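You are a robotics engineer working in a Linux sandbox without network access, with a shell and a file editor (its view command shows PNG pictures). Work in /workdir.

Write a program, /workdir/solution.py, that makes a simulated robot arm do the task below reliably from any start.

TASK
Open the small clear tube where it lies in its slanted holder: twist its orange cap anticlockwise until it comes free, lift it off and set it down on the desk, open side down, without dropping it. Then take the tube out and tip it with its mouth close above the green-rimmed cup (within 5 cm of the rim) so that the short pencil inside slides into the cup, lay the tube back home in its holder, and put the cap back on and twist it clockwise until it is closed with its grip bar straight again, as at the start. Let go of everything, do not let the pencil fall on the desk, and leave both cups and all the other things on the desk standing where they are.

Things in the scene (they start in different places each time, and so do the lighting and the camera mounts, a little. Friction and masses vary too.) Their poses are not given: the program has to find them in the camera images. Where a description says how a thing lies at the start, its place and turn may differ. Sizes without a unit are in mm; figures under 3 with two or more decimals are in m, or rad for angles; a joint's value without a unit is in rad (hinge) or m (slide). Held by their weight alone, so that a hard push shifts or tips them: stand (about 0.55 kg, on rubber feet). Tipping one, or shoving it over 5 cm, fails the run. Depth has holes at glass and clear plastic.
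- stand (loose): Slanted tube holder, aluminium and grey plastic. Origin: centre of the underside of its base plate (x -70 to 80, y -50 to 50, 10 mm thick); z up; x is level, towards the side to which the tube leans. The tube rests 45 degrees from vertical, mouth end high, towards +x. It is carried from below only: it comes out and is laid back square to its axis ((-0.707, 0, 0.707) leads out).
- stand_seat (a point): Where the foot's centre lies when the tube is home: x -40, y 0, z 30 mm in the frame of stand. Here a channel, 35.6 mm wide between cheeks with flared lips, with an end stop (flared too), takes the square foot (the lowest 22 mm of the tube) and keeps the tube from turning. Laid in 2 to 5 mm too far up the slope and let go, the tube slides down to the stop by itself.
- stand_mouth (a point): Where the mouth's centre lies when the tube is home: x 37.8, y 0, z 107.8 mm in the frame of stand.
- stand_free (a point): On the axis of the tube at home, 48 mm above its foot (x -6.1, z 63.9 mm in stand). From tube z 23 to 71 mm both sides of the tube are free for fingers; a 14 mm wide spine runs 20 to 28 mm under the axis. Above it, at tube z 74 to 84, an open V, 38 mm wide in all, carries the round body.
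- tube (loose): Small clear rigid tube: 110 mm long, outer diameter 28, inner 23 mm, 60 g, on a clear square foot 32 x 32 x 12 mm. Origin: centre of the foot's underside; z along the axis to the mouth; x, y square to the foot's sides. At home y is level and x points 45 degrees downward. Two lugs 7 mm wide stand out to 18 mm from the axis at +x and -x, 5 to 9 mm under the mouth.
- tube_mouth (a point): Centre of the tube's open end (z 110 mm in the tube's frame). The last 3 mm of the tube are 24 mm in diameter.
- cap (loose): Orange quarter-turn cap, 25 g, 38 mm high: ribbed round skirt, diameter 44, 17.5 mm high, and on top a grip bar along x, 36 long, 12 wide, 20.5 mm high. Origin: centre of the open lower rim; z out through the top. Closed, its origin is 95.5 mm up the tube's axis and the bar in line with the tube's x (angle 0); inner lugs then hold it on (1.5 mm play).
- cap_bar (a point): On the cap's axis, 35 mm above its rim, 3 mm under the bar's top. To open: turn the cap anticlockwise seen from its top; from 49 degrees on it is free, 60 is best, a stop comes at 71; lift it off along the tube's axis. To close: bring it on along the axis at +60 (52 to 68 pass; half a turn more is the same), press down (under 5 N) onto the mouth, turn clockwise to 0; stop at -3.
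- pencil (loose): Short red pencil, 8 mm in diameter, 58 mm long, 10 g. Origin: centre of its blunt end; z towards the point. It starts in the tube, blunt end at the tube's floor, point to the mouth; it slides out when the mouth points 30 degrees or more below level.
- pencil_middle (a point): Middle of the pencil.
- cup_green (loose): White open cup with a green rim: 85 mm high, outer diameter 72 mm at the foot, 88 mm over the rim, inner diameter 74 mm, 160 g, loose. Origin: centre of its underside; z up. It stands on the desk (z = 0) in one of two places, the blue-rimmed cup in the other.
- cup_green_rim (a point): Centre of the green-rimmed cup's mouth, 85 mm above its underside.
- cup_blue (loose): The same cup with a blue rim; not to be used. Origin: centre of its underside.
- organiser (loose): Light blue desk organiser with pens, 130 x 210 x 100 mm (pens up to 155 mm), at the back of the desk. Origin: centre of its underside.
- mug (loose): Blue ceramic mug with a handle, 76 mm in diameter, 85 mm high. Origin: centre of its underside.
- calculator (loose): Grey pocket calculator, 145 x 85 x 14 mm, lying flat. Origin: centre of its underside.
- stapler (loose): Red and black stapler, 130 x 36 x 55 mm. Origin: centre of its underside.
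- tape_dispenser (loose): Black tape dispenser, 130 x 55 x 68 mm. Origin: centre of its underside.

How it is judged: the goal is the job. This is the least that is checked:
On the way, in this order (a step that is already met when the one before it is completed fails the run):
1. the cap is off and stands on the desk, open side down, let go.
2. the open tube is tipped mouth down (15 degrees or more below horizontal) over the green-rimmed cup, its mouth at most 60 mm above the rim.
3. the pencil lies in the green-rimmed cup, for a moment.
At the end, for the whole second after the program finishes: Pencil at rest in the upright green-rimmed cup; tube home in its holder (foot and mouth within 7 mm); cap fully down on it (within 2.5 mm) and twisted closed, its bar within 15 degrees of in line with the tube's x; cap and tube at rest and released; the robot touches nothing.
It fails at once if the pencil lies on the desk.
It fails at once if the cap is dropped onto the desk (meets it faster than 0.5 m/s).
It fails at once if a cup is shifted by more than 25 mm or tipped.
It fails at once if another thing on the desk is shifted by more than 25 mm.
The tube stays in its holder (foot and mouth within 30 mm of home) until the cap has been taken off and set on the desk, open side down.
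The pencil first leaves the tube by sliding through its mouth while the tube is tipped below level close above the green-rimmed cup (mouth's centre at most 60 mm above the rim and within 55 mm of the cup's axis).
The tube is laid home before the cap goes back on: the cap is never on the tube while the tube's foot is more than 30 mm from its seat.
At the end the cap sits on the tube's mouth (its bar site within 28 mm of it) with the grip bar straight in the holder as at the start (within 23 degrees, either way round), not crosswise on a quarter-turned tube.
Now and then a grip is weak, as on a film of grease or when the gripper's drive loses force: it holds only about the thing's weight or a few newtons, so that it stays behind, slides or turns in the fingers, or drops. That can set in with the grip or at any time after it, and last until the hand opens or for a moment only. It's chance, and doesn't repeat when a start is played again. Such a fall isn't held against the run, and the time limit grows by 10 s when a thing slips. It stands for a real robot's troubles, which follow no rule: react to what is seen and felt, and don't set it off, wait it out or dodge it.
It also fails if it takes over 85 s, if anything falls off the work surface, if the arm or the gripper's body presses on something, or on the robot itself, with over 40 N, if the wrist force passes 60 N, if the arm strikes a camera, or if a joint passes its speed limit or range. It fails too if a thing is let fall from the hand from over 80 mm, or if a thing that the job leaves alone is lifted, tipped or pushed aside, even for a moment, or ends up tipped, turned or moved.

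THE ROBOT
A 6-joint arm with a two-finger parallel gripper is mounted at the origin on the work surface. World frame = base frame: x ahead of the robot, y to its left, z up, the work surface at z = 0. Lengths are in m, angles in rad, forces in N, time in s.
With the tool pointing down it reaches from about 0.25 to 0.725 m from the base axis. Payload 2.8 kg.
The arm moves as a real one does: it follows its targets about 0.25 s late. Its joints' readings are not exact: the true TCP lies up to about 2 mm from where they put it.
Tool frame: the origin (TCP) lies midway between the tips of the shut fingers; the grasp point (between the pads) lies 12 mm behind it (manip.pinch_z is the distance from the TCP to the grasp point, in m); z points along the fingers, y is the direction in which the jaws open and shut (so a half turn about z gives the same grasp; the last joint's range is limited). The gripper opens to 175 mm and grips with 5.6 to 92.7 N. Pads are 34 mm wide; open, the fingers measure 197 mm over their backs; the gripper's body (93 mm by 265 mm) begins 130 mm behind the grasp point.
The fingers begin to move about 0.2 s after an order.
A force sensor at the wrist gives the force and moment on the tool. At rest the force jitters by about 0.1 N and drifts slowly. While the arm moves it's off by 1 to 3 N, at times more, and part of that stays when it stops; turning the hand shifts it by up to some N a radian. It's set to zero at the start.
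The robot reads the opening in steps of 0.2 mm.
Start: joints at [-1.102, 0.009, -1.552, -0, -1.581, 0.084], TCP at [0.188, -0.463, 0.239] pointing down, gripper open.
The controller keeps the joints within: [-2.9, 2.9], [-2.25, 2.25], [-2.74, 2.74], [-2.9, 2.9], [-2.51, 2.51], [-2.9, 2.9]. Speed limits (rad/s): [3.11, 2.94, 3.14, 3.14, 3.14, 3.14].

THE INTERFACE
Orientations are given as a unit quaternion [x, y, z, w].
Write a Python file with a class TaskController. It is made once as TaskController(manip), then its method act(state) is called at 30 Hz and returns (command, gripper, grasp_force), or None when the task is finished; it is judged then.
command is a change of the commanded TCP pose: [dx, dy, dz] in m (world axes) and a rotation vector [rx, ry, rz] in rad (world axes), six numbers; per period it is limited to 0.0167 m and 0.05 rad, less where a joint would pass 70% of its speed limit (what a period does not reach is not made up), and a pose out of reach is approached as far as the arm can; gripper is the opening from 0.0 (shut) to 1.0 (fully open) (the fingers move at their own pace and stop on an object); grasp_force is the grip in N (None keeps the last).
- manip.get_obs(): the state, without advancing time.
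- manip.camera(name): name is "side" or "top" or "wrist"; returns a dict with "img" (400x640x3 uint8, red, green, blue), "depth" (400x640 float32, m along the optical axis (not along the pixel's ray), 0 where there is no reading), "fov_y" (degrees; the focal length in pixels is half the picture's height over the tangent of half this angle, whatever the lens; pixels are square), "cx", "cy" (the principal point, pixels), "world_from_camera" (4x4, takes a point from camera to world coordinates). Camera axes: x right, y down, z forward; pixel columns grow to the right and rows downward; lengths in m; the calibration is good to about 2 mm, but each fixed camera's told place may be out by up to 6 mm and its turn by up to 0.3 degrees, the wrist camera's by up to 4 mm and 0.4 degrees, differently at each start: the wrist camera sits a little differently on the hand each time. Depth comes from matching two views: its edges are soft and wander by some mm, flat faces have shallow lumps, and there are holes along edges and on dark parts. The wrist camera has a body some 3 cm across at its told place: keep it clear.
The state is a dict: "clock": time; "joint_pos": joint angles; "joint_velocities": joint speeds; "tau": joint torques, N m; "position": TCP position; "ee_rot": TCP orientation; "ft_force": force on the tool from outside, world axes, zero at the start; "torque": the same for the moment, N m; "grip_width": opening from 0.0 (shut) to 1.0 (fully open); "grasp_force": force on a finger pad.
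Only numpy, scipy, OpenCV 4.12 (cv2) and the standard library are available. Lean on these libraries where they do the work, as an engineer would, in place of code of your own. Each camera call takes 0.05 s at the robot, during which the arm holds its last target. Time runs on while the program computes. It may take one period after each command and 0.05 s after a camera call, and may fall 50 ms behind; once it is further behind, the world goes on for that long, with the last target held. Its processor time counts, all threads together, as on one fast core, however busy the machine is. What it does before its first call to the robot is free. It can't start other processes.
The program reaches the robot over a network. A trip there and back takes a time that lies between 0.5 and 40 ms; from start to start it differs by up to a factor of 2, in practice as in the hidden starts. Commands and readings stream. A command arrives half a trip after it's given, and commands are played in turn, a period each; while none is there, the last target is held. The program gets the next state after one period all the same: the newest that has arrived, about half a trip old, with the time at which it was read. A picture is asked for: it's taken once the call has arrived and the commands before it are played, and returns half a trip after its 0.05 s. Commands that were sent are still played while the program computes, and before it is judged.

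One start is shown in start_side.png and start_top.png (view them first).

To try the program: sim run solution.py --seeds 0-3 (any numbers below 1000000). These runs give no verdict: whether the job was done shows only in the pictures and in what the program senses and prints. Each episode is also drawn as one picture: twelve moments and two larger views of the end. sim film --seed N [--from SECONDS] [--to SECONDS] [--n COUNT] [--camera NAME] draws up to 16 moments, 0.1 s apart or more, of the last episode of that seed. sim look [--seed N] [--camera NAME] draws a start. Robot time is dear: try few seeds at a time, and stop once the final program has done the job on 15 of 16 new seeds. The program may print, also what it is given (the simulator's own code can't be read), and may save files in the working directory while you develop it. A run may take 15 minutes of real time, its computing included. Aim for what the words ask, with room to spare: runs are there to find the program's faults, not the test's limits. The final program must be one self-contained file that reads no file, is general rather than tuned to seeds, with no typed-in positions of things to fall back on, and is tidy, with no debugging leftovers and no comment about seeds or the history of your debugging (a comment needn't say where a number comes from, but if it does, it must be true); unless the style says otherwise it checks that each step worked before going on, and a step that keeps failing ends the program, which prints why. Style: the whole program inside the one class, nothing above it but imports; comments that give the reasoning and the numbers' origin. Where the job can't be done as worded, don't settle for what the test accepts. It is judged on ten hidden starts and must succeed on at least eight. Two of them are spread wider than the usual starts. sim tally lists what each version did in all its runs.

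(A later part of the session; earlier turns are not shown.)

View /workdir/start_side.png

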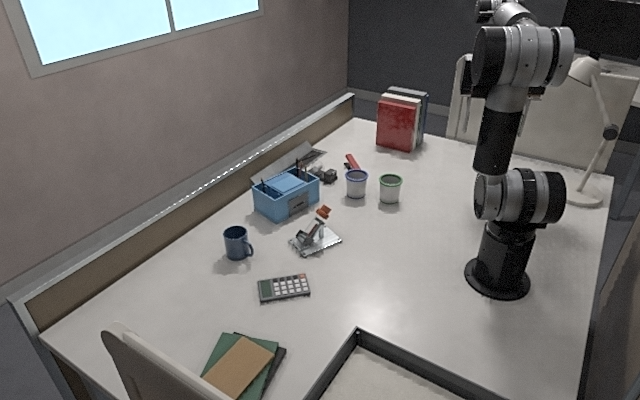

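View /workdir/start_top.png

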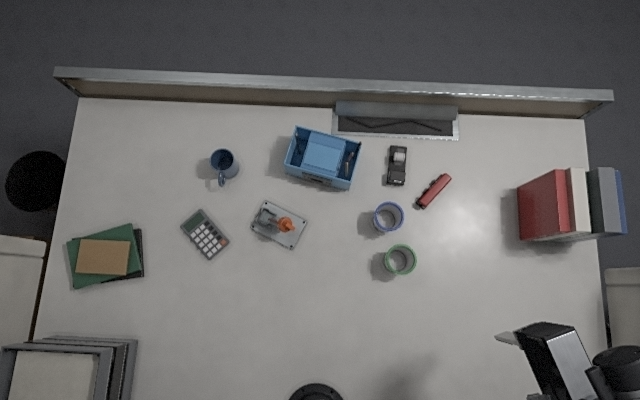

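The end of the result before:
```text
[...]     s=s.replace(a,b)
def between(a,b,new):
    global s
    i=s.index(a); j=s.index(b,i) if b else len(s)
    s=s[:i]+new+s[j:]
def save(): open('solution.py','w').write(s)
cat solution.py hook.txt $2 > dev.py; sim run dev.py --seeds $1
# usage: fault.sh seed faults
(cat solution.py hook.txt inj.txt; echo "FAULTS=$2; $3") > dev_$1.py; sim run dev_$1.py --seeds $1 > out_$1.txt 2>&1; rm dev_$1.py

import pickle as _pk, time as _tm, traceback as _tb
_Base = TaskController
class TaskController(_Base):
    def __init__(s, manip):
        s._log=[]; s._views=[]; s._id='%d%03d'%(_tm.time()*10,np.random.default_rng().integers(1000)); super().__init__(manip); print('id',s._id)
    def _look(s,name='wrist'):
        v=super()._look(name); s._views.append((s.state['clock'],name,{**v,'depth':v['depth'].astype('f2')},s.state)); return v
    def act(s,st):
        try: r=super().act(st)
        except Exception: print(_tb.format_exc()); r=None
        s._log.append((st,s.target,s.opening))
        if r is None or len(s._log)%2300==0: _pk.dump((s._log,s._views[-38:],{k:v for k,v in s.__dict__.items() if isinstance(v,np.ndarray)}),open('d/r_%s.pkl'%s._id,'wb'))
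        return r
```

```bash
cd /workdir && sed -n 308,425p solution.py
```

```bash
cd /workdir && sed -n 700,1040p solution.py
```

```bash
cd /workdir && sed -n 1040,1361p solution.py
```

```text
        path = np.column_stack([np.interp(ticks, times, c) for c in np.transpose(coords)])
        path = ndimage.uniform_filter1d(path, 9, axis=0, mode="nearest")
        return [self._from_coords(c) for c in path[1:]]

    def _follow(self, path):
        if path is None:
            raise self.Setback("a path leaves the arm's range")
        for pose in path:
            yield from self._step(pose)

    def _move(self, *legs, speed=.4, spin=1.2):
        yield from self._follow(self._path(legs, speed, spin))

    def _travel(self, goal, leave=None, height=CRUISE):
        """Go by the pose leave, up, across at a height that clears the desk's things, and down."""
        if leave is None and np.linalg.norm(goal[:3, 3] - self.target[:3, 3]) < .03:
            path = self._path([goal], .15)
        else:
            start, first = (self.target, []) if leave is None else (leave, [(leave, .15)])
            paths = (self._path([*first, *route, (goal, .3)], .4)
                     for route in self._routes(start, goal, height))
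            path = next((path for path in paths if path is not None), None)
        yield from self._follow(path)
        yield from self._settle(.0015)

    def _routes(self, start, goal, height):
        """Ways across that clear the things, lowest first: straight, or bent through the middle
        of the arm's reach. The roomy ones come before those that only just clear."""
        for room in (.012, 0.):
            for z in height + np.arange(0, .13, .03):
                a, b = (self._to_coords(self._at_height(p, max(z, p[2, 3]))) for p in (start, goal))
                straight, bent = (a + b) / 2, (a + b) / 2
                bent[:2] *= .48 / np.hypot(*bent[:2])
                for middle in (straight, bent):
                    line = np.r_[np.linspace(a, middle, 6)[1:], np.linspace(middle, b, 6)[1:-1]]
                    # Tested 20 mm lower: a carried cap hangs so far under the fingertips.
                    if all(self._clearance(self._from_coords(c), self.obstacles) > room
                           for c in line - [0, 0, .02, 0, 0, 0]):
                        yield [self._from_coords(c) for c in (a, middle, b)]

    def _rest_force(self):
        """The force reading with the arm at rest. It drifts, so every contact gets its own zero."""
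        yield from self._settle(.0007)
        readings = []
        for _ in range(4):
            readings.append(self.state["ft_force"])
            yield from self._step()
        return np.mean(readings, axis=0)

    def _feel(self, way, rest, stages):
        """Creep along way in stages of (length, speed, force limit), yielding sideways, until
        something pushes back. Returns whether it did."""
        start, pushes, aside, done = self.target, [0., 0.], np.zeros(3), 0.
        ends = np.cumsum([length for length, _, _ in stages])
        overtime = 8    # periods by which the arm arrives late
        while overtime:
            _, speed, limit = stages[min(np.searchsorted(ends, done), len(stages) - 1)]
            overtime -= done >= ends[-1]
            done = min(done + speed * self.DT, ends[-1])
            force = self.state["ft_force"] - rest
            aside += self.GIVE * self.DT * (force - way * (force @ way))
            pushes.append(-force @ way)
            touch = min(pushes[-2:]) > limit or pushes[-1] > limit + 1.5
            if touch:   # the target has run ahead of the arm: take it back to just short of here
                done = min(done, (self.state["position"] - start[:3, 3]) @ way) - .0003
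            yield from self._step(self._tf(*way * done + aside) @ start)
            if touch:   # a real touch lasts; noise and a brush against an edge do not
                yield from self._wait(.1)
                if (rest - self.state["ft_force"]) @ way > .8 * limit:
                    return True
        return False

    def _grip(self, load, pose, grip, width, slack=.022):
        """Go in to the thing at pose and close on it gently. Returns the force at rest."""
        self.opening = width + slack
        yield from self._move(pose @ grip, speed=.1)
        rest = yield from self._rest_force()
        gaps = []
        for _ in range(45):
            self.opening = max(0., self.opening - .003)
            yield from self._step()
            gaps.append(self._gap())
            if len(gaps) > 10 and gaps[-4] - gaps[-1] < .0003 and gaps[-1] < width + .004:
                break
        self.opening = 0.
        if abs(self._gap() - width) > .004:
            raise self.Setback(f"the jaws closed to {self._gap() * 1e3:.0f} mm, "
                               f"not {width * 1e3:.0f}")
        self.load, self.held, self.held_width = load, grip, self._gap()
        return rest

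    def _try_lift(self, way, length, track):
        """Lift the thing just gripped a little, and see and feel whether the grip holds. If not,
        the thing is still in its place: it is put back by touch, to be gripped afresh."""
        yield from self._move(self._tf(*way * length) @ self.target, speed=.06)
        yield from self._settle(.0015)
        if track(self._look()) or self.state["grasp_force"] < self.GRIP_FORCE / 4:
            rest = yield from self._rest_force()
            yield from self._feel(-way, rest, [(length, .008, 1.5)])
            yield from self._release()
            raise self.Setback(f"the grip on the {self.load} does not hold")

    def _release(self, back=.045, slack=.022):
        """Open by slack, enough to let go and too little to hit anything, and draw back."""
        self.held = None
        self.opening = min(max(self._gap(), .012) + slack, self.STROKE)
        for _ in range(30):
            yield from self._step()
            if self._gap() > self.opening - slack / 4:
                break
        yield from self._move(self.target @ self._tf(z=-back), speed=.15)
        self.opening = max(self.opening, .05)   # clears the camera's view
        yield from self._wait(.3)
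        yield from self._settle(.002)

    # ------------------------------------------------------------------ pictures

    def _look(self, name="wrist"):
```

```text
        rim = cv2.polylines(np.zeros(mask.shape, np.uint8), [hull], True, 1, 4)
        open_view = cv2.morphologyEx(view["free"], cv2.MORPH_OPEN, np.ones((1, 27), np.uint8))
        outline = self._outline(mask, open_view)
        outline = outline[rim[tuple(np.int32(outline).T[::-1])] > 0]
        points = self._points(view, ndimage.binary_erosion(mask, iterations=3))
        points = points[::len(points) // 150 + 1]
        if len(outline) < 20 or len(points) < 10:
            raise self.Setback("too little of the cap shows")

        def errors(pose):
            p = self._apply(np.linalg.inv(pose), points)
            radial = np.hypot(p[:, 0], p[:, 1])
            skirt = self._solid_distance(np.c_[radial - .0214, abs(p[:, 2] - .00875) - .00875])
            hollow = np.maximum(radial - .017, p[:, 2] - .0145)
            bar = self._solid_distance(abs(p - [0, 0, .02775]) - [.018, .006, .01025])
            depth = np.minimum(np.maximum(skirt, -hollow), bar)
            return np.r_[self._outline_error(view, self.cap_parts, pose, outline), depth / .002]
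        return errors

    def _tube_errors(self, views, near, radius=.085):
        """Misfit of a tube pose to the hole that it leaves in the depth pictures."""
        outlines = []
        for view in views:
            blobs = self._blobs(self._near(view, self._holes(view), near, radius), 300)
            # Other clear things leave holes too: take the one nearest to the expected place.
            centre = self._project(view, near)
            blobs.sort(key=lambda blob: np.linalg.norm(self.pixels[blob] - centre, axis=1).min())
            uncovered = view["free"] & ~self._orange(view)
            outlines.append(self._outline(blobs[0], uncovered, 200) if blobs else [])
        if min(map(len, outlines)) < 30:
            raise self.Setback("the tube is not where it should be")
        return lambda pose: np.concatenate([self._outline_error(v, self.tube_parts, pose, o)
                                            for v, o in zip(views, outlines)])

    def _middle(self, tube):
        return self._apply(tube, [0, 0, self.TUBE_LENGTH / 2])

    def _tube_is_home(self, view):
        """Whether the tube's outline is that of a tube at home, foot and mouth within 4 mm."""
        self._find_stand(view)
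        home = self._home()
        try:
            errors = self._tube_errors([view], self._middle(home))
        except self.Setback:
            return False
        # Distance from the camera shows only in the outline's size, so it is held tighter.
        tube, share = self._fit(errors, home, [.0005, .008, .008, .1, .01, 0])
        ends = [[0, 0, 0], [0, 0, self.TUBE_LENGTH]]
        off = (self._apply(tube, ends) - self._apply(home, ends)) @ home[:3, 1:3]
        return share > .8 and np.linalg.norm(off, axis=1).max() < .004

    def _cap_on_tube(self, cap):
        """The angle by which the cap is open, or None if it is not on the tube at home."""
        local = np.linalg.inv(self._seat()) @ cap
        if np.hypot(*local[:2, 3]) > .007 or abs(local[2, 3]) > .016 or local[2, 2] < .93:
            return None
        # The bar looks the same half a turn on; the stops are at -3 and 71 degrees.
        return self._wrap(np.arctan2(local[1, 0], local[0, 0]) - .6, np.pi) + .6

    def _refit_cap(self, view):
        """Measure again a cap that stands upright or sits on the tube, at about self.cap."""
        errors = self._cap_errors(view, self._apply(self.cap, [0, 0, .015]))
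        turns = [self.cap @ self._tf(rz=turn) for turn in np.radians(np.arange(-80, 91, 10))]
        cap, share = self._best_fit(errors, turns, [.01, .01, .005, 0, 0, .4])
        if share < .8:
            raise self.Setback("the cap does not sit as it should")
        self.cap = cap

    def _in_hand(self, view, errors, held):
        """How the hand has shifted on the thing since it held it at held.
        Flat jaws let a thing slide along the pads and swivel between them."""
        back = np.linalg.inv(held)
        guesses = [view["hand"] @ self._tf(along, 0, out - self.pinch, ry=swivel)
                   @ self._tf(z=self.pinch) for swivel in np.radians([0, -20, 20, -45, 45])
                   for along in (0, -.012, .012) for out in (0, .01)]
        pose, share = self._best_fit(lambda hand: errors(hand @ back), guesses,
                                     [.015, .0007, .008, 0, .2, 0])
        if share < .75:
            raise self.Setback("the thing in the fingers does not look as it should")
        return np.linalg.inv(pose) @ view["hand"]

    def _exceeds(self, shift, length, degrees):
        return (np.linalg.norm(shift[:3, 3]) > length
                or np.linalg.norm(self._turn(np.eye(4), shift)) > np.radians(degrees))

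    def _track_cap(self, view):
        """Returns whether the cap has moved in the fingers. They hide most of it, so the pose
        that it was gripped in is trusted unless the picture clearly differs."""
        try:
            shift = self._in_hand(view, self._cap_errors(view, view["hand"][:3, 3]), self.held)
        except self.Setback:
            return False    # too dark to tell; the jaws' gap says that it is still there
        slipped = self._exceeds(shift, .003, 9)
        if slipped:
            self.held = self.held @ shift
        return slipped

    def _track_tube(self, view):
        """Measure the tube in the fingers again. Returns whether it has slipped."""
        seen = self.held @ self.sight_bias
        tube = view["hand"] @ np.linalg.inv(seen)
        try:
            shift = self._in_hand(view, self._tube_errors([view], self._middle(tube)), seen)
        except self.Setback:
            # Holes of things behind can spoil the outline. No matter, if there is a hole
            # wherever the tube's axis should be.
            axis = self._apply(tube, np.linspace([0, 0, .005], [0, 0, .105], 20))
            columns, rows = np.int32(np.clip(self._project(view, axis), 0, [639, 399])).T
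            if (self._holes(view) | (view["free"] == 0))[rows, columns].all():
                return False
            raise
        self.held = seen @ shift @ np.linalg.inv(self.sight_bias)
        return self._exceeds(shift, .005, 7)

    def _shows_pencil(self, view, *regions):
        """Whether 40 square mm of red show inside the outlines of all these sets of world
        points. The test is mild, since the tube's wall and the cup's shade pale the colour."""
        red, green, blue = cv2.split(cv2.GaussianBlur(np.float32(view["img"]), (0, 0), 1))
        tint = red - green
        mask = view["free"] & (tint > np.median(tint[::8, ::8]) + 4) & (tint > 1.5 * (green - blue))
        for corners in regions:
            hull = cv2.convexHull(np.int32(self._project(view, corners)))
            mask &= cv2.fillConvexPoly(np.zeros_like(mask), hull, 1)
        pixel = np.linalg.norm(regions[0].mean(0) - view["pose"][:3, 3]) / view["focal"]
        return mask.sum() * pixel ** 2 > 40e-6

    def _pencil_in_tube(self, view):
        tube = view["hand"] @ np.linalg.inv(self.held)
        return self._shows_pencil(view, self._apply(tube, self._cylinder(.011, .012, .11)))

    def _pencil_in_cup(self, view, height):
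        """Red seen through the cup's mouth, up to this height inside it."""
        return self._shows_pencil(view, self._cylinder(.03, .004, height) + self.rim * [1, 1, 0],
                                  self._cylinder(.036, 0, 0) + self.rim)

    # ------------------------------------------------------------------ looking for a lost thing

    def _hover(self, point, aside=0.):
        """Hold the wrist camera over a point, with the fingers out of its view, and look."""
        yaw = self._bearings(self.target)[1]
        poses = [self._tf(*point[:2], .19, rz=yaw + turn) @ self._tf(-.05, aside, rx=np.pi)
                 for turn in (0, .6, -.6, 1.5, -1.5)]
        yield from self._travel(self._choose("look", poses, lambda pose: [pose]))
        return self._look()

    def _cap_blobs(self, view):
        """Centres of orange blobs of the cap's size; keys and pens are smaller or thinner."""
        centres = []
        for blob in self._blobs(self._orange(view) & (view["free"] > 0), 30):
            points = self._points(view, blob)
            if len(points) > 15:
                pixel = np.median(view["depth"][blob]) / view["focal"]
                thickness = 2 * cv2.distanceTransform(np.uint8(blob), cv2.DIST_L2, 3).max() * pixel
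                centre = np.median(points, axis=0)
                if .018 < thickness < .055 and blob.sum() * pixel ** 2 < .0026 and centre[2] < .16:
                    # What is seen is the surface: the middle lies about 12 mm behind it.
                    ray = centre - view["pose"][:3, 3]
                    centres.append(centre + .012 * ray / np.linalg.norm(ray))
        return centres

    def _search_cap(self):
        """Find the cap in whatever pose: from here if it shows, else from above it."""
        view, last = self._look(), self.lost_at
        # At a tilt of 128 degrees the cap rests on the edges of its skirt and its bar.
        turns = [self._tf(rz=heading) @ self._tf(ry=np.radians(tilt)) @ self._tf(z=-.016, rz=spin)
                 for tilt, count in ((0, 1), (45, 8), (95, 12), (128, 16), (180, 1))
                 for heading in np.linspace(0, 2 * np.pi, count, endpoint=False)
                 for spin in np.radians([0, 45, 90, 135])]
        for attempt in range(3):
            for centre in self._cap_blobs(view):
                if attempt == 0 and np.linalg.norm(centre - self.state["position"]) > .1:
                    continue    # too far off to be measured well
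                if centre[2] < .025:    # on the desk its middle is some 18 mm high in any pose
                    centre = self._on_level(view, self._project(view, centre), .018)
                errors = self._cap_errors(view, centre, .04)
                guesses = [self._tf(*centre) @ turn for turn in turns]
                cap, share = self._best_fit(errors, guesses, [.01] * 3 + [.4] * 3, keep=5)
                if share > (.85 if attempt else .93):
                    return cap
            seen = self._cap_blobs(view) or (self._cap_blobs(self._look("top"))
                                             + self._cap_blobs(self._look("side")))
            last = min(seen, key=lambda centre: np.linalg.norm(centre - last), default=last)
            view = yield from self._hover(last, .07 * attempt)
        raise self.Setback("the cap is nowhere to be seen")

    def _search_tube(self):
        """The tube's pose, or None if it is home. Its hole has no depth: that takes two views."""
        if self._tube_is_home(self._look()):
            return None
        views = []
        for aside in (.045, -.045):
            views.append((yield from self._hover(self.lost_at, aside)))
        self._find_stand(views[1])
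        blobs = self._blobs(self._holes(views[0]) & (views[0]["free"] > 0), 1200)
        fits = []
        for blob in blobs[:3]:
            spots = self.pixels[blob]
            centre = spots.mean(0)
            axis = np.linalg.eigh(np.cov(spots.T))[1][:, 1]
            guesses = []
            # The long side of the hole gives the heading; slope, height and roll are tried out.
            for slope, z in ((0, .016), (12, .03), (25, .04), (25, .06), (45, .07), (0, .07)):
                middle, ahead = self._on_level(views[0], np.array([centre, centre + axis]), z)
                heading = np.arctan2(*(ahead - middle)[1::-1])
                guesses += [self._tf(*middle, rz=heading + end)
                            @ self._tf(ry=np.radians(90 - slope))
                            @ self._tf(z=-self.TUBE_LENGTH / 2, rz=roll)
                            for end in (0, np.pi) for roll in (0, np.pi / 2)]
            try:
                errors = self._tube_errors(views, self._on_level(views[0], centre, .03), .1)
            except self.Setback:
                continue
            fits.append(self._best_fit(errors, guesses, [.02] * 3 + [.3] * 3, keep=6))
            if fits[-1][1] > .85:
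                break
        tube, share = max(fits, key=lambda fit: fit[1], default=(None, 0))
        if share < .7:
            raise self.Setback("the tube is nowhere to be seen")
        local = np.linalg.inv(self._home()) @ tube
        if np.linalg.norm(local[:3, 3]) < .004 and local[2, 2] > .998 and abs(local[0, 0]) > .95:
            return None
        # The tube is the same half a turn on: let its x point downward, as at home.
        return tube if tube[2, 0] < 0 else tube @ self._tf(rz=np.pi)

    # ------------------------------------------------------------------ handling the cap

    def _cap_grip(self):
        """The hand's pose on the bar for twisting. It sits 6 mm off centre so that the camera
        sees the cap past the fingers. Leaning along the bar eases the reach, but the fingertips
        must then stay higher for their corners to clear the skirt."""
        grips = [self._tf(rz=flip) @ self._tf(-.006, 0, self.CAP_GRIP + .016 * abs(np.sin(lean)),
                                              ry=lean * np.cos(flip)) @ self._tf(rx=np.pi)
                 for lean in np.radians([0, -12, 12, -24, 24, -34]) for flip in (0, np.pi)]
        return self._choose("turn the cap", grips, lambda grip: [
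            self._seat(angle, lift) @ grip for angle in (0, self.OPEN_ANGLE) for lift in (0, .045)])

    def _parking(self):
        """Places on the desk around the stand, nearest the tube's mouth first."""
        return [self._at_height(self.stand, 0) @ self._tf(x, y, rz=turn) for turn in (.5, 1.5, -.5)
                for x, y in ((.13, -.04), (.13, .04), (.08, -.11), (.18, 0), (.08, .11),
                             (0, -.12), (.16, -.12))]

    def _set_down(self, pose, leave=None, on_the_spot=False):
        """Carry the held thing to where it rests at pose, feel for the desk, and let go."""
        above = self._tf(z=.02) @ pose @ self.held
        if on_the_spot:
            yield from self._move((leave, .1), above)
        else:
            yield from self._travel(above, leave, .16)
        if self.load == "cap":
            self._track_cap(self._look())
        yield from self._move(self._tf(z=.003) @ pose @ self.held, speed=.08)
        rest = yield from self._rest_force()
        yield from self._feel(-self.UP, rest, [(.009, .004, 1.2)])
        # Without a touch it has slid up in a weak grip, and is on the desk all the same.
        # A tube is put down with the hand rolled, which leaves one finger little room.
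        yield from self._release(slack=.008 if self.load == "tube" else .022)

    def _park_cap(self, leave=None):
        spot = self._choose("set the cap down", self._parking(), lambda s: [s @ self.held],
                            "stand", "tube")
        yield from self._set_down(spot, leave)
        self.cap = spot
        self._refit_cap(self._look())

    def _right_cap(self):
        """Stand up a cap that lies on its side or top: the jaws take the skirt across, and the
        hand leans one way to pick it up and the other way to put it down. Let go within 30
        degrees of upright the cap drops onto its rim; it would topple at about 50."""
        axis = self.cap[:3, 2]
        tilt = np.degrees(np.arccos(np.clip(axis[2], -1, 1)))
        middle = self._apply(self.cap, [0, 0, .014])
        here = self._tf(*middle[:2], rz=np.arctan2(axis[1], axis[0]))
        cap = np.linalg.inv(here) @ self.cap

        def hands(place, lean, swing, flip):
            """Hand poses for the pick-up here and for the release at place."""
            hand = self._off_desk(self._tf(z=middle[2], ry=np.radians(lean))
                                  @ self._tf(z=-.008, rz=flip) @ self._tf(rx=np.pi))
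            swung = self._tf(z=middle[2], ry=-np.radians(swing)) @ self._tf(z=-middle[2])
            low = self._apply(swung @ cap, np.vstack(self.cap_parts))[:, 2].min()
            return here @ hand, self._off_desk(place @ self._tf(z=-low) @ swung @ hand)

        picks = [(min(lean, tilt / 2), flip) for lean in (52, 40, 20, 0) for flip in (0, np.pi)]
        lean, flip = self._choose("pick the cap up", picks, lambda pick: [
            hands(here, pick[0], 0, pick[1])[0]], "stand", "tube")
        swing = min(tilt, max(lean + 50, min(tilt - 25, lean + 60)))
        places = [here] + [spot @ self._tf(rz=turn) for spot in self._parking()[:7]
                           for turn in (0, 1.6, 3.1, 4.7)]
        if lean < 40 and tilt - swing > 30:
            # Too cramped to lean: move it as it lies to where the next try has room.
            swing = 0
            place = self._choose("move the cap", places[1:], lambda p: [
                hands(p, lean, 0, flip)[1], hands(p, 52, 0, flip)[1]], "stand", "tube")
        else:
            place = self._choose("stand the cap up", places,
                                 lambda p: hands(p, lean, swing, flip)[1:], "stand", "tube")
        start, end = hands(place, lean, swing, flip)
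        self.opening = .066
        yield from self._travel(start @ self._tf(z=-.05))
        yield from self._grip("lying cap", start, np.eye(4), .043)
        yield from self._set_down(end, self._tf(z=.02) @ start, place is here)

    def _off_desk(self, hand):
        """The hand pose, raised if need be to keep the fingertips' corners 3 mm off the desk.
        They are 17 mm to either side, and 30 mm out with the jaws just off the tube."""
        low = hand[2, 3] - .017 * abs(hand[2, 0]) - .03 * abs(hand[2, 1])
        return self._tf(z=max(0, .003 - low)) @ hand

    def _recover_cap(self):
        """After a setback: find the cap, and stand it up if it has fallen over."""
        for _ in range(3):
            cap = self.cap = yield from self._search_cap()
            angle = self._cap_on_tube(cap)
            if angle is not None:
                self.cap = self._seat(angle, (np.linalg.inv(self._seat()) @ cap)[2, 3])
            elif cap[2, 2] > .95:
                self.cap = self._tf(*cap[:3, 3], rz=np.arctan2(cap[1, 0], cap[0, 0]))
            else:
                yield from self._right_cap()
                self.lost_at = self.state["position"]
                continue
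            self.lost_at = None
            return
        raise self.Setback("the cap will not stand")

    def _take_cap(self):
        """Grip the cap by its bar, on the tube or on the desk. Returns the force at rest."""
        grip = self._cap_grip()
        on_tube = self._cap_on_tube(self.cap) is not None
        if not on_tube:
            self.cap = self._choose("grip the cap", [self.cap, self.cap @ self._tf(rz=np.pi)],
                                    lambda cap: [cap @ grip], "stand", "tube")
        self.opening = .05
        yield from self._travel(self.cap @ self._tf(z=.045) @ grip)
        view = self._look()
        if on_tube:
            self._find_stand(view)
        self._refit_cap(view)
        return (yield from self._grip("cap", self.cap, grip, .012))
```

```text

    def _twist(self, goal, rest, press):
        """Turn the held cap about its own axis to the angle goal, pressing with so many N.
        The hand yields to other forces, so as not to pry the tube out of its holder."""
        cap, shift = self.target @ np.linalg.inv(self.held), np.zeros(3)
        if self._cap_on_tube(cap) is None:
            raise self.Setback("the cap is not on the tube")
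        angle = goal - self._cap_on_tube(cap)
        # A second for each radian of the joint that turns most: near the base, not the last.
        joints = self._inverse(cap @ self._tf(rz=angle) @ self.held, self.state["joint_pos"])
        if joints is None:
            raise self.Setback("the twist leaves the arm's range")
        count = round((.5 + abs(joints - self.state["joint_pos"]).max()) / self.DT)
        for t in np.minimum(np.arange(1, count + 11) / count, 1):
            shift += self.GIVE * self.DT * (self.state["ft_force"] - rest - press * cap[:3, 2])
            self.cap = self._tf(*shift) @ cap @ self._tf(rz=angle * t * t * (3 - 2 * t))
            yield from self._step(self.cap @ self.held)
        if self._gap() > self.held_width + .002:
            yield from self._release()
            raise self.Setback("the bar pried the jaws open")

    # ------------------------------------------------------------------ handling the tube

    def _pouring(self, heading, roll):
        """Hand poses through the pour. The mouth stays 12 mm short of the cup's axis, as the
        pencil flies on, and sinks from 48 to 25 mm over the rim as the foot rises."""
        return [self._tf(*self.rim, rz=heading) @ self._tf(-.012, 0, height, ry=np.pi / 2 - slope)
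                @ self._tf(z=-self.TUBE_LENGTH, rz=roll) @ self.held
                for slope, height in zip(self.SLOPES, np.linspace(.048, .025, len(self.SLOPES)))]

    def _tube_grip(self, lean, flip, roll=0., along=TUBE_GRIP):
        """The hand's pose on the tube: leaning towards the mouth, rolled about the tube's axis
        (degrees), with the camera on the mouth's side or, flipped, on the foot's."""
        along += .005 * np.sin(np.radians(lean))     # leaning brings the tips near the channel
        return (self._tf(z=along, rz=np.radians(roll)) @ self._tf(ry=np.radians(90 + lean))
                @ self._tf(z=self.pinch, rz=0 if flip else np.pi))

    def _home_ease(self, grip):
        """How well the tube, gripped so, can be taken from or laid into the holder."""
        along = self._apply(grip, [0, 0, -self.pinch])[2]
        # The fingers must pass the spine and stay between the channel and the V.
        if abs(grip[0, 1]) > .4 or abs(grip[2, 2]) > .68 or abs(along - self.TUBE_GRIP) > .009:
            return -1.
        return self._ease([self._home() @ self._tf(x) @ grip for x in (0, -.06)], self.obstacles)

    def _plan_rescue(self, tube):
        """A grip on a fallen tube: one that can lay it home if there is one, else any."""
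        things = self._things("stand", "cap")
        upright = np.degrees(np.arctan2(-tube[2, 1], -tube[2, 0]))  # the roll of an upright hand

        def on_tube(grip):
            return np.linalg.inv(tube) @ self._off_desk(tube @ grip)

        def ease(grip):
            # The pads must still reach past the tube's axis, or they would squeeze it out.
            past = grip[:2, 3] @ grip[:2, 2] / np.hypot(*grip[:2, 2]) + .012 * abs(grip[2, 2])
            if past < .0035:
                return -1.
            return self._ease([tube @ grip, tube @ grip @ self._tf(z=-.05)], things)

        grips = (on_tube(self._tube_grip(lean, flip, roll))
                 for roll in (0, 20 * np.sign(upright)) if abs(roll - upright) < 30
                 for flip in (False, True) for lean in self.LEANS)
        grip = self._best(grips, lambda g: min(ease(g), self._home_ease(g)))
        if grip is None:
            # The nearer the hand's roll comes to the tube's own x, the more of the tube's roll
            # is undone when it is put down. On the desk only the smaller ones have room.
            rolls = sorted(upright + np.array([-30, -15, 0, 15, 30]),
                           key=lambda roll: abs(self._wrap(roll, 180)))
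            # Fingertips only 5 mm past the axis find room even where it lies on the holder.
            grips = (on_tube(self._tube_grip(lean, flip, roll, along) @ self._tf(z=-.0065))
                     for roll in rolls for along in (.048, .032, .064, .08)
                     for lean in (0, 25) for flip in (False, True))
            grip = self._best(grips, lambda g: min(8 * ease(g), 1))
        if grip is None:
            raise self.Setback("no room to pick the tube up")
        return grip

    def _lift_tube(self, tube):
        """Grip the tube, at home (None) or fallen. Returns the hand pose by which to leave."""
        if tube is None:
            grip = self._best([self._tube_grip(lean, flip) for flip in (False, True)
                               for lean in self.LEANS], self._home_ease)
            if grip is None:
                raise self.Setback("no room to grip the tube")
            ready = self._home() @ self._tf(-.06) @ grip
        else:
            grip = self._plan_rescue(tube)
            ready = tube @ grip @ self._tf(z=-.05)
        self.opening = .052
        yield from self._travel(ready)
        if tube is None:
            if not self._tube_is_home(self._look()):
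                raise self.Setback("the tube is not in its holder")
            # It comes out square to its axis, but a little up the slope, off the end stop.
            tube, out, slack = self._home(), self._home()[:3, :3] @ [-.998, 0, .06], .022
        else:
            out, slack = self.UP, .012
        yield from self._grip("tube", tube, grip, .028, slack)
        # One view gives the tube's distance only to some 5 mm, but always wrong in the same
        # way: this picture, taken while it still rests, is the yardstick for the later ones.
        self.sight_bias = np.eye(4)
        self._track_tube(self._look())
        self.held, self.sight_bias = grip, np.linalg.inv(grip) @ self.held
        yield from self._try_lift(out, .014, self._track_tube)
        return self._tf(*.045 * out) @ tube @ grip

    def _put_tube_down(self, leave):
        """Lay the tube on the desk for a better grip, its lugs as near upright as the hand can
        roll: from within 45 degrees the square foot then tips it the rest of the way."""
        if self.held[0, 2] < 0:     # the tube is the same half a turn on
            self.held = self._tf(rz=np.pi) @ self.held
        roll = np.arctan2(self.held[1, 2], self.held[0, 2])
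        rest = np.clip(roll, -.72, .72) - roll     # 41 degrees: the hand's body allows no more
        height = .016 * (abs(np.cos(rest)) + abs(np.sin(rest)))
        # The mouth stays 2 degrees up, to keep the pencil in.
        lying = (self._tf(z=height + .002, ry=np.radians(88))
                 @ self._tf(z=-self.TUBE_LENGTH / 2, rz=rest))
        places = [spot @ self._tf(rz=turn) @ lying for spot in self._parking()[:7]
                  for turn in (0, -1, 1, -2, 2, 3)]
        things = self._things("stand", "cap")

        def ease(tube):
            body = self._box_distance(tube, [[[0, 0, .055], [.016, .025, .055]]], things)
            return min(body / .02, self._ease([tube @ self.held], things))

        tube = self._best(places, ease)
        if tube is None:
            raise self.Setback("no room to put the tube down")
        hand = self._off_desk(tube @ self.held)
        yield from self._set_down(hand @ np.linalg.inv(self.held), leave)
        self.lost_at = self._middle(tube)

    def _hold_tube(self, home_will_do):
        """Get the tube in a grip that can lay it home. Returns the hand pose by which to leave.
        With home_will_do, a tube that is found at home is left there."""
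        leave = None
        for _ in range(3):
            if self.held is None:
                tube = None if self.lost_at is None else (yield from self._search_tube())
                self.lost_at = None
                if tube is None and home_will_do:
                    return None
                leave = yield from self._lift_tube(tube)
            if self._home_ease(self.held) > -1:
                return leave
            yield from self._put_tube_down(leave)
        raise self.Setback("found no grip that can lay the tube home")

    # ------------------------------------------------------------------ the steps

    def _locate(self):
        """Find the scene, and the stand exactly from above."""
        if self.obstacles is None:
            self._survey()
        if self.opening == self.STROKE and not self._calibrate():
            # Something under the fingers may blur their edges: try from another place.
            yield from self._move(self._tf(rz=.15) @ self.target)
            yield from self._settle(.0005)
            raise self.Setback("the finger pads do not show clearly in the wrist camera")
        self.opening = .06
        down = [self.stand @ self._tf(-.02, 0, .19, rz=turn) @ self._tf(rx=np.pi)
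                for turn in (0, .5, -.5)]
        yield from self._travel(self._choose("look", down, lambda pose: [pose]))
        view = self._look()
        cap = self._cap_errors(view, self._seat()[:3, 3], .06)
        tube = self._tube_errors([view], self._middle(self._home()))
        home, seat = (np.linalg.inv(self.stand) @ pose for pose in (self._home(), self._seat()))
        self.stand, _ = self._fit(lambda pose: np.r_[cap(pose @ seat), tube(pose @ home)],
                                  self.stand, [.02, .02, 0, 0, 0, .3])
        if self._find_stand(view) < 2:
            raise self.Setback("the stand's screws are not where they should be")
        self.cap, self.lost_at = self._seat(), None

    def _uncap(self):
        """Twist the cap off and stand it on the desk."""
        leave = None
        if self.held is None:
            if self.lost_at is not None:
                yield from self._recover_cap()
            if self.cap[2, 3] < .005:
                return      # it fell, and stands on the desk now
            rest = yield from self._take_cap()
            grip = self.held
            if self._cap_on_tube(self.cap) is not None:
                # Lifted within its 1.5 mm of play, the cap turns without bearing on the mouth.
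                yield from self._step(self._tf(*.0012 * self.cap[:3, 2]) @ self.target)
                yield from self._twist(self.OPEN_ANGLE, rest, press=0)
                yield from self._try_lift(self.cap[:3, 2], .008, self._track_cap)
            leave = self.cap @ self._tf(z=.045) @ grip
        yield from self._park_cap(leave)

    def _pour(self):
        """Take the tube to the green cup and tip the pencil into it."""
        if self.lost_at is not None and self._pencil_in_cup(self._look("top"), .06):
            self.pencil_seen = True     # the tube got away only after the pour
            return
        leave = yield from self._hold_tube(home_will_do=False)
        lean = np.arctan2(self.stand[1, 0], self.stand[0, 0])
        # Any heading pours; rolling the tube about its axis lends reach for a distant cup.
        ways = [(lean + turn, roll) for roll in (0, .4, -.4)
                for turn in np.radians([0, 25, -25, 50, -50, 75, -75, 100, 130, 160])]
        way = self._choose("pour", ways, lambda way: self._pouring(*way)[::2], "stand")
        yield from self._travel(self._pouring(*way)[0], leave, .16)
        view = self._look()
        self._track_tube(view)
        rim = self._find_rim(view, self.rim)
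        self.rim = self.rim if rim is None else rim
        arc = self._pouring(*way)
        yield from self._move(*arc, spin=.9)
        yield from self._wait(.7)
        stuck = self._pencil_in_tube(self._look())
        yield from self._move(*arc[::-1])
        yield from self._settle(.003)
        view = self._look()
        self._track_tube(view)
        # Two looks, against different backgrounds, so that a red thing behind does not mislead.
        if stuck and self._pencil_in_tube(view) and not self._pencil_in_cup(view, .01):
            raise self.Setback("the pencil is still in the tube")
        self.pencil_seen = self._pencil_in_cup(view, .01)

    def _lay_home(self):
        """Lay the tube into its holder, 3 mm up the slope, from where it slides to the stop."""
        leave = yield from self._hold_tube(home_will_do=True)
        if self.held is None:
            return
        yield from self._travel(self._home() @ self._tf(-.04, 0, .003) @ self.held, leave, .17)
        view = self._look()
        self._find_stand(view)
        if self._track_tube(view):
            raise self.Setback("the tube has moved in the fingers")
        home = self._home()
        yield from self._move(home @ self._tf(-.04, 0, .003) @ self.held,
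                              home @ self._tf(-.006, 0, .003) @ self.held, speed=.08)
        rest = yield from self._rest_force()
        yield from self._feel(home[:3, 0], rest, [(.011, .007, 1.2)])
        yield from self._release(.06)
        if not self._tube_is_home(self._look()):
            raise self.Setback("the tube did not settle in its holder")
        self.pencil_seen = self._pencil_in_cup(self._look("top"), .06) or self.pencil_seen

    def _recap(self):
        """Put the cap on at the open angle, press it down and twist it closed."""
        if self.held is not None:       # held since a try that failed: take it afresh
            yield from self._park_cap()
        if self.lost_at is not None:
            yield from self._recover_cap()
        rest = yield from self._take_cap()
        if self._cap_on_tube(self.cap) is None:
            yield from self._try_lift(self.UP, .008, self._track_cap)
            yield from self._travel(self._seat(self.OPEN_ANGLE, .028) @ self.held,
                                    self._tf(z=.02) @ self.target, .16)
            view = self._look()
            self._find_stand(view)
            if self._track_cap(view):
                raise self.Setback("the cap has moved in the fingers")
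            # The cap's rim meets the mouth 14.5 mm short of its seat.
            yield from self._move(self._seat(self.OPEN_ANGLE, .018) @ self.held, speed=.08)
            rest = yield from self._rest_force()
        seat = self._seat()

        def lift():
            return (np.linalg.inv(seat) @ self.target @ np.linalg.inv(self.held))[2, 3]

        # Briskly over the mouth, then slowly enough for the press to stay under 5 N.
        stages = [(max(0, lift() - .004), .011, 3.), (min(.002, max(0, lift() - .002)), .004, 1.2),
                  (.007, .0015, 1.)]
        touched = yield from self._feel(-seat[:3, 2], rest, stages)
        if lift() > .003:
            yield from self._move(self._tf(*seat[:3, 2] * (.035 - lift())) @ self.target, speed=.06)
            raise self.Setback("the cap did not go down onto the mouth")
        yield from self._twist(0, rest, press=float(touched))
        yield from self._release()
        view = self._look()
        self._find_stand(view)
        self._refit_cap(view)
        angle = self._cap_on_tube(self.cap)
        if (angle is None or abs(angle) > np.radians(9)
                or (np.linalg.inv(self._seat()) @ self.cap)[2, 3] > .003):
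            raise self.Setback("the cap is not closed")

    def _back_off(self):
        """After a setback: take the load off a blocked hand, and clear an empty one away."""
        if self.bumped:     # the target is far ahead of the arm: fetch it back at once
            force = self.state["ft_force"]
            eased = self._tf(*.003 * force / np.linalg.norm(force)) @ self._hand_pose()
            start, end = self._to_coords(self.target), self._to_coords(eased)
            count = int(abs((end - start) / ([.009] * 3 + [.025] * 3)).max()) + 1
            for c in np.linspace(start, end, count + 1)[1:]:
                yield from self._step(self._from_coords(c))
            yield from self._wait(.6)
            self.target = self._hand_pose()     # the controller may have clipped those commands
        if self.held is not None and self.load != "tube":
            # Only a cap that hangs by its bar in free air is kept in the hand.
            cap = self.target @ np.linalg.inv(self.held)
            if self.load == "lying cap" or self._cap_on_tube(cap) is not None:
                self.held = None
        if self.held is None:
            if self.lost_at is None:
                self.lost_at = self.state["position"]
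            if self.opening < .045:
                yield from self._release(.03)
            yield from self._wait(.2)   # lets a falling thing come to rest

    def _job(self):
        """Run the steps in turn. Each checks its own result, and is tried again if need be."""
        for name, step in (("finding the things", self._locate), ("opening the tube", self._uncap),
                           ("pouring", self._pour), ("laying the tube home", self._lay_home),
                           ("closing the tube", self._recap)):
            for attempt in range(self.TRIES):
                try:
                    if attempt:
                        yield from self._back_off()
                    yield from step()
                    break
                except self.Setback as why:
                    print(f"{self.state['clock']:.1f} s, {name}: {why}")
            else:
                print(f"Stopped: {name} failed {self.TRIES} times.")
                return
        print("Done." if self.pencil_seen else
              "Done, but the pencil was only seen to have left the tube, not seen in the cup.")
```

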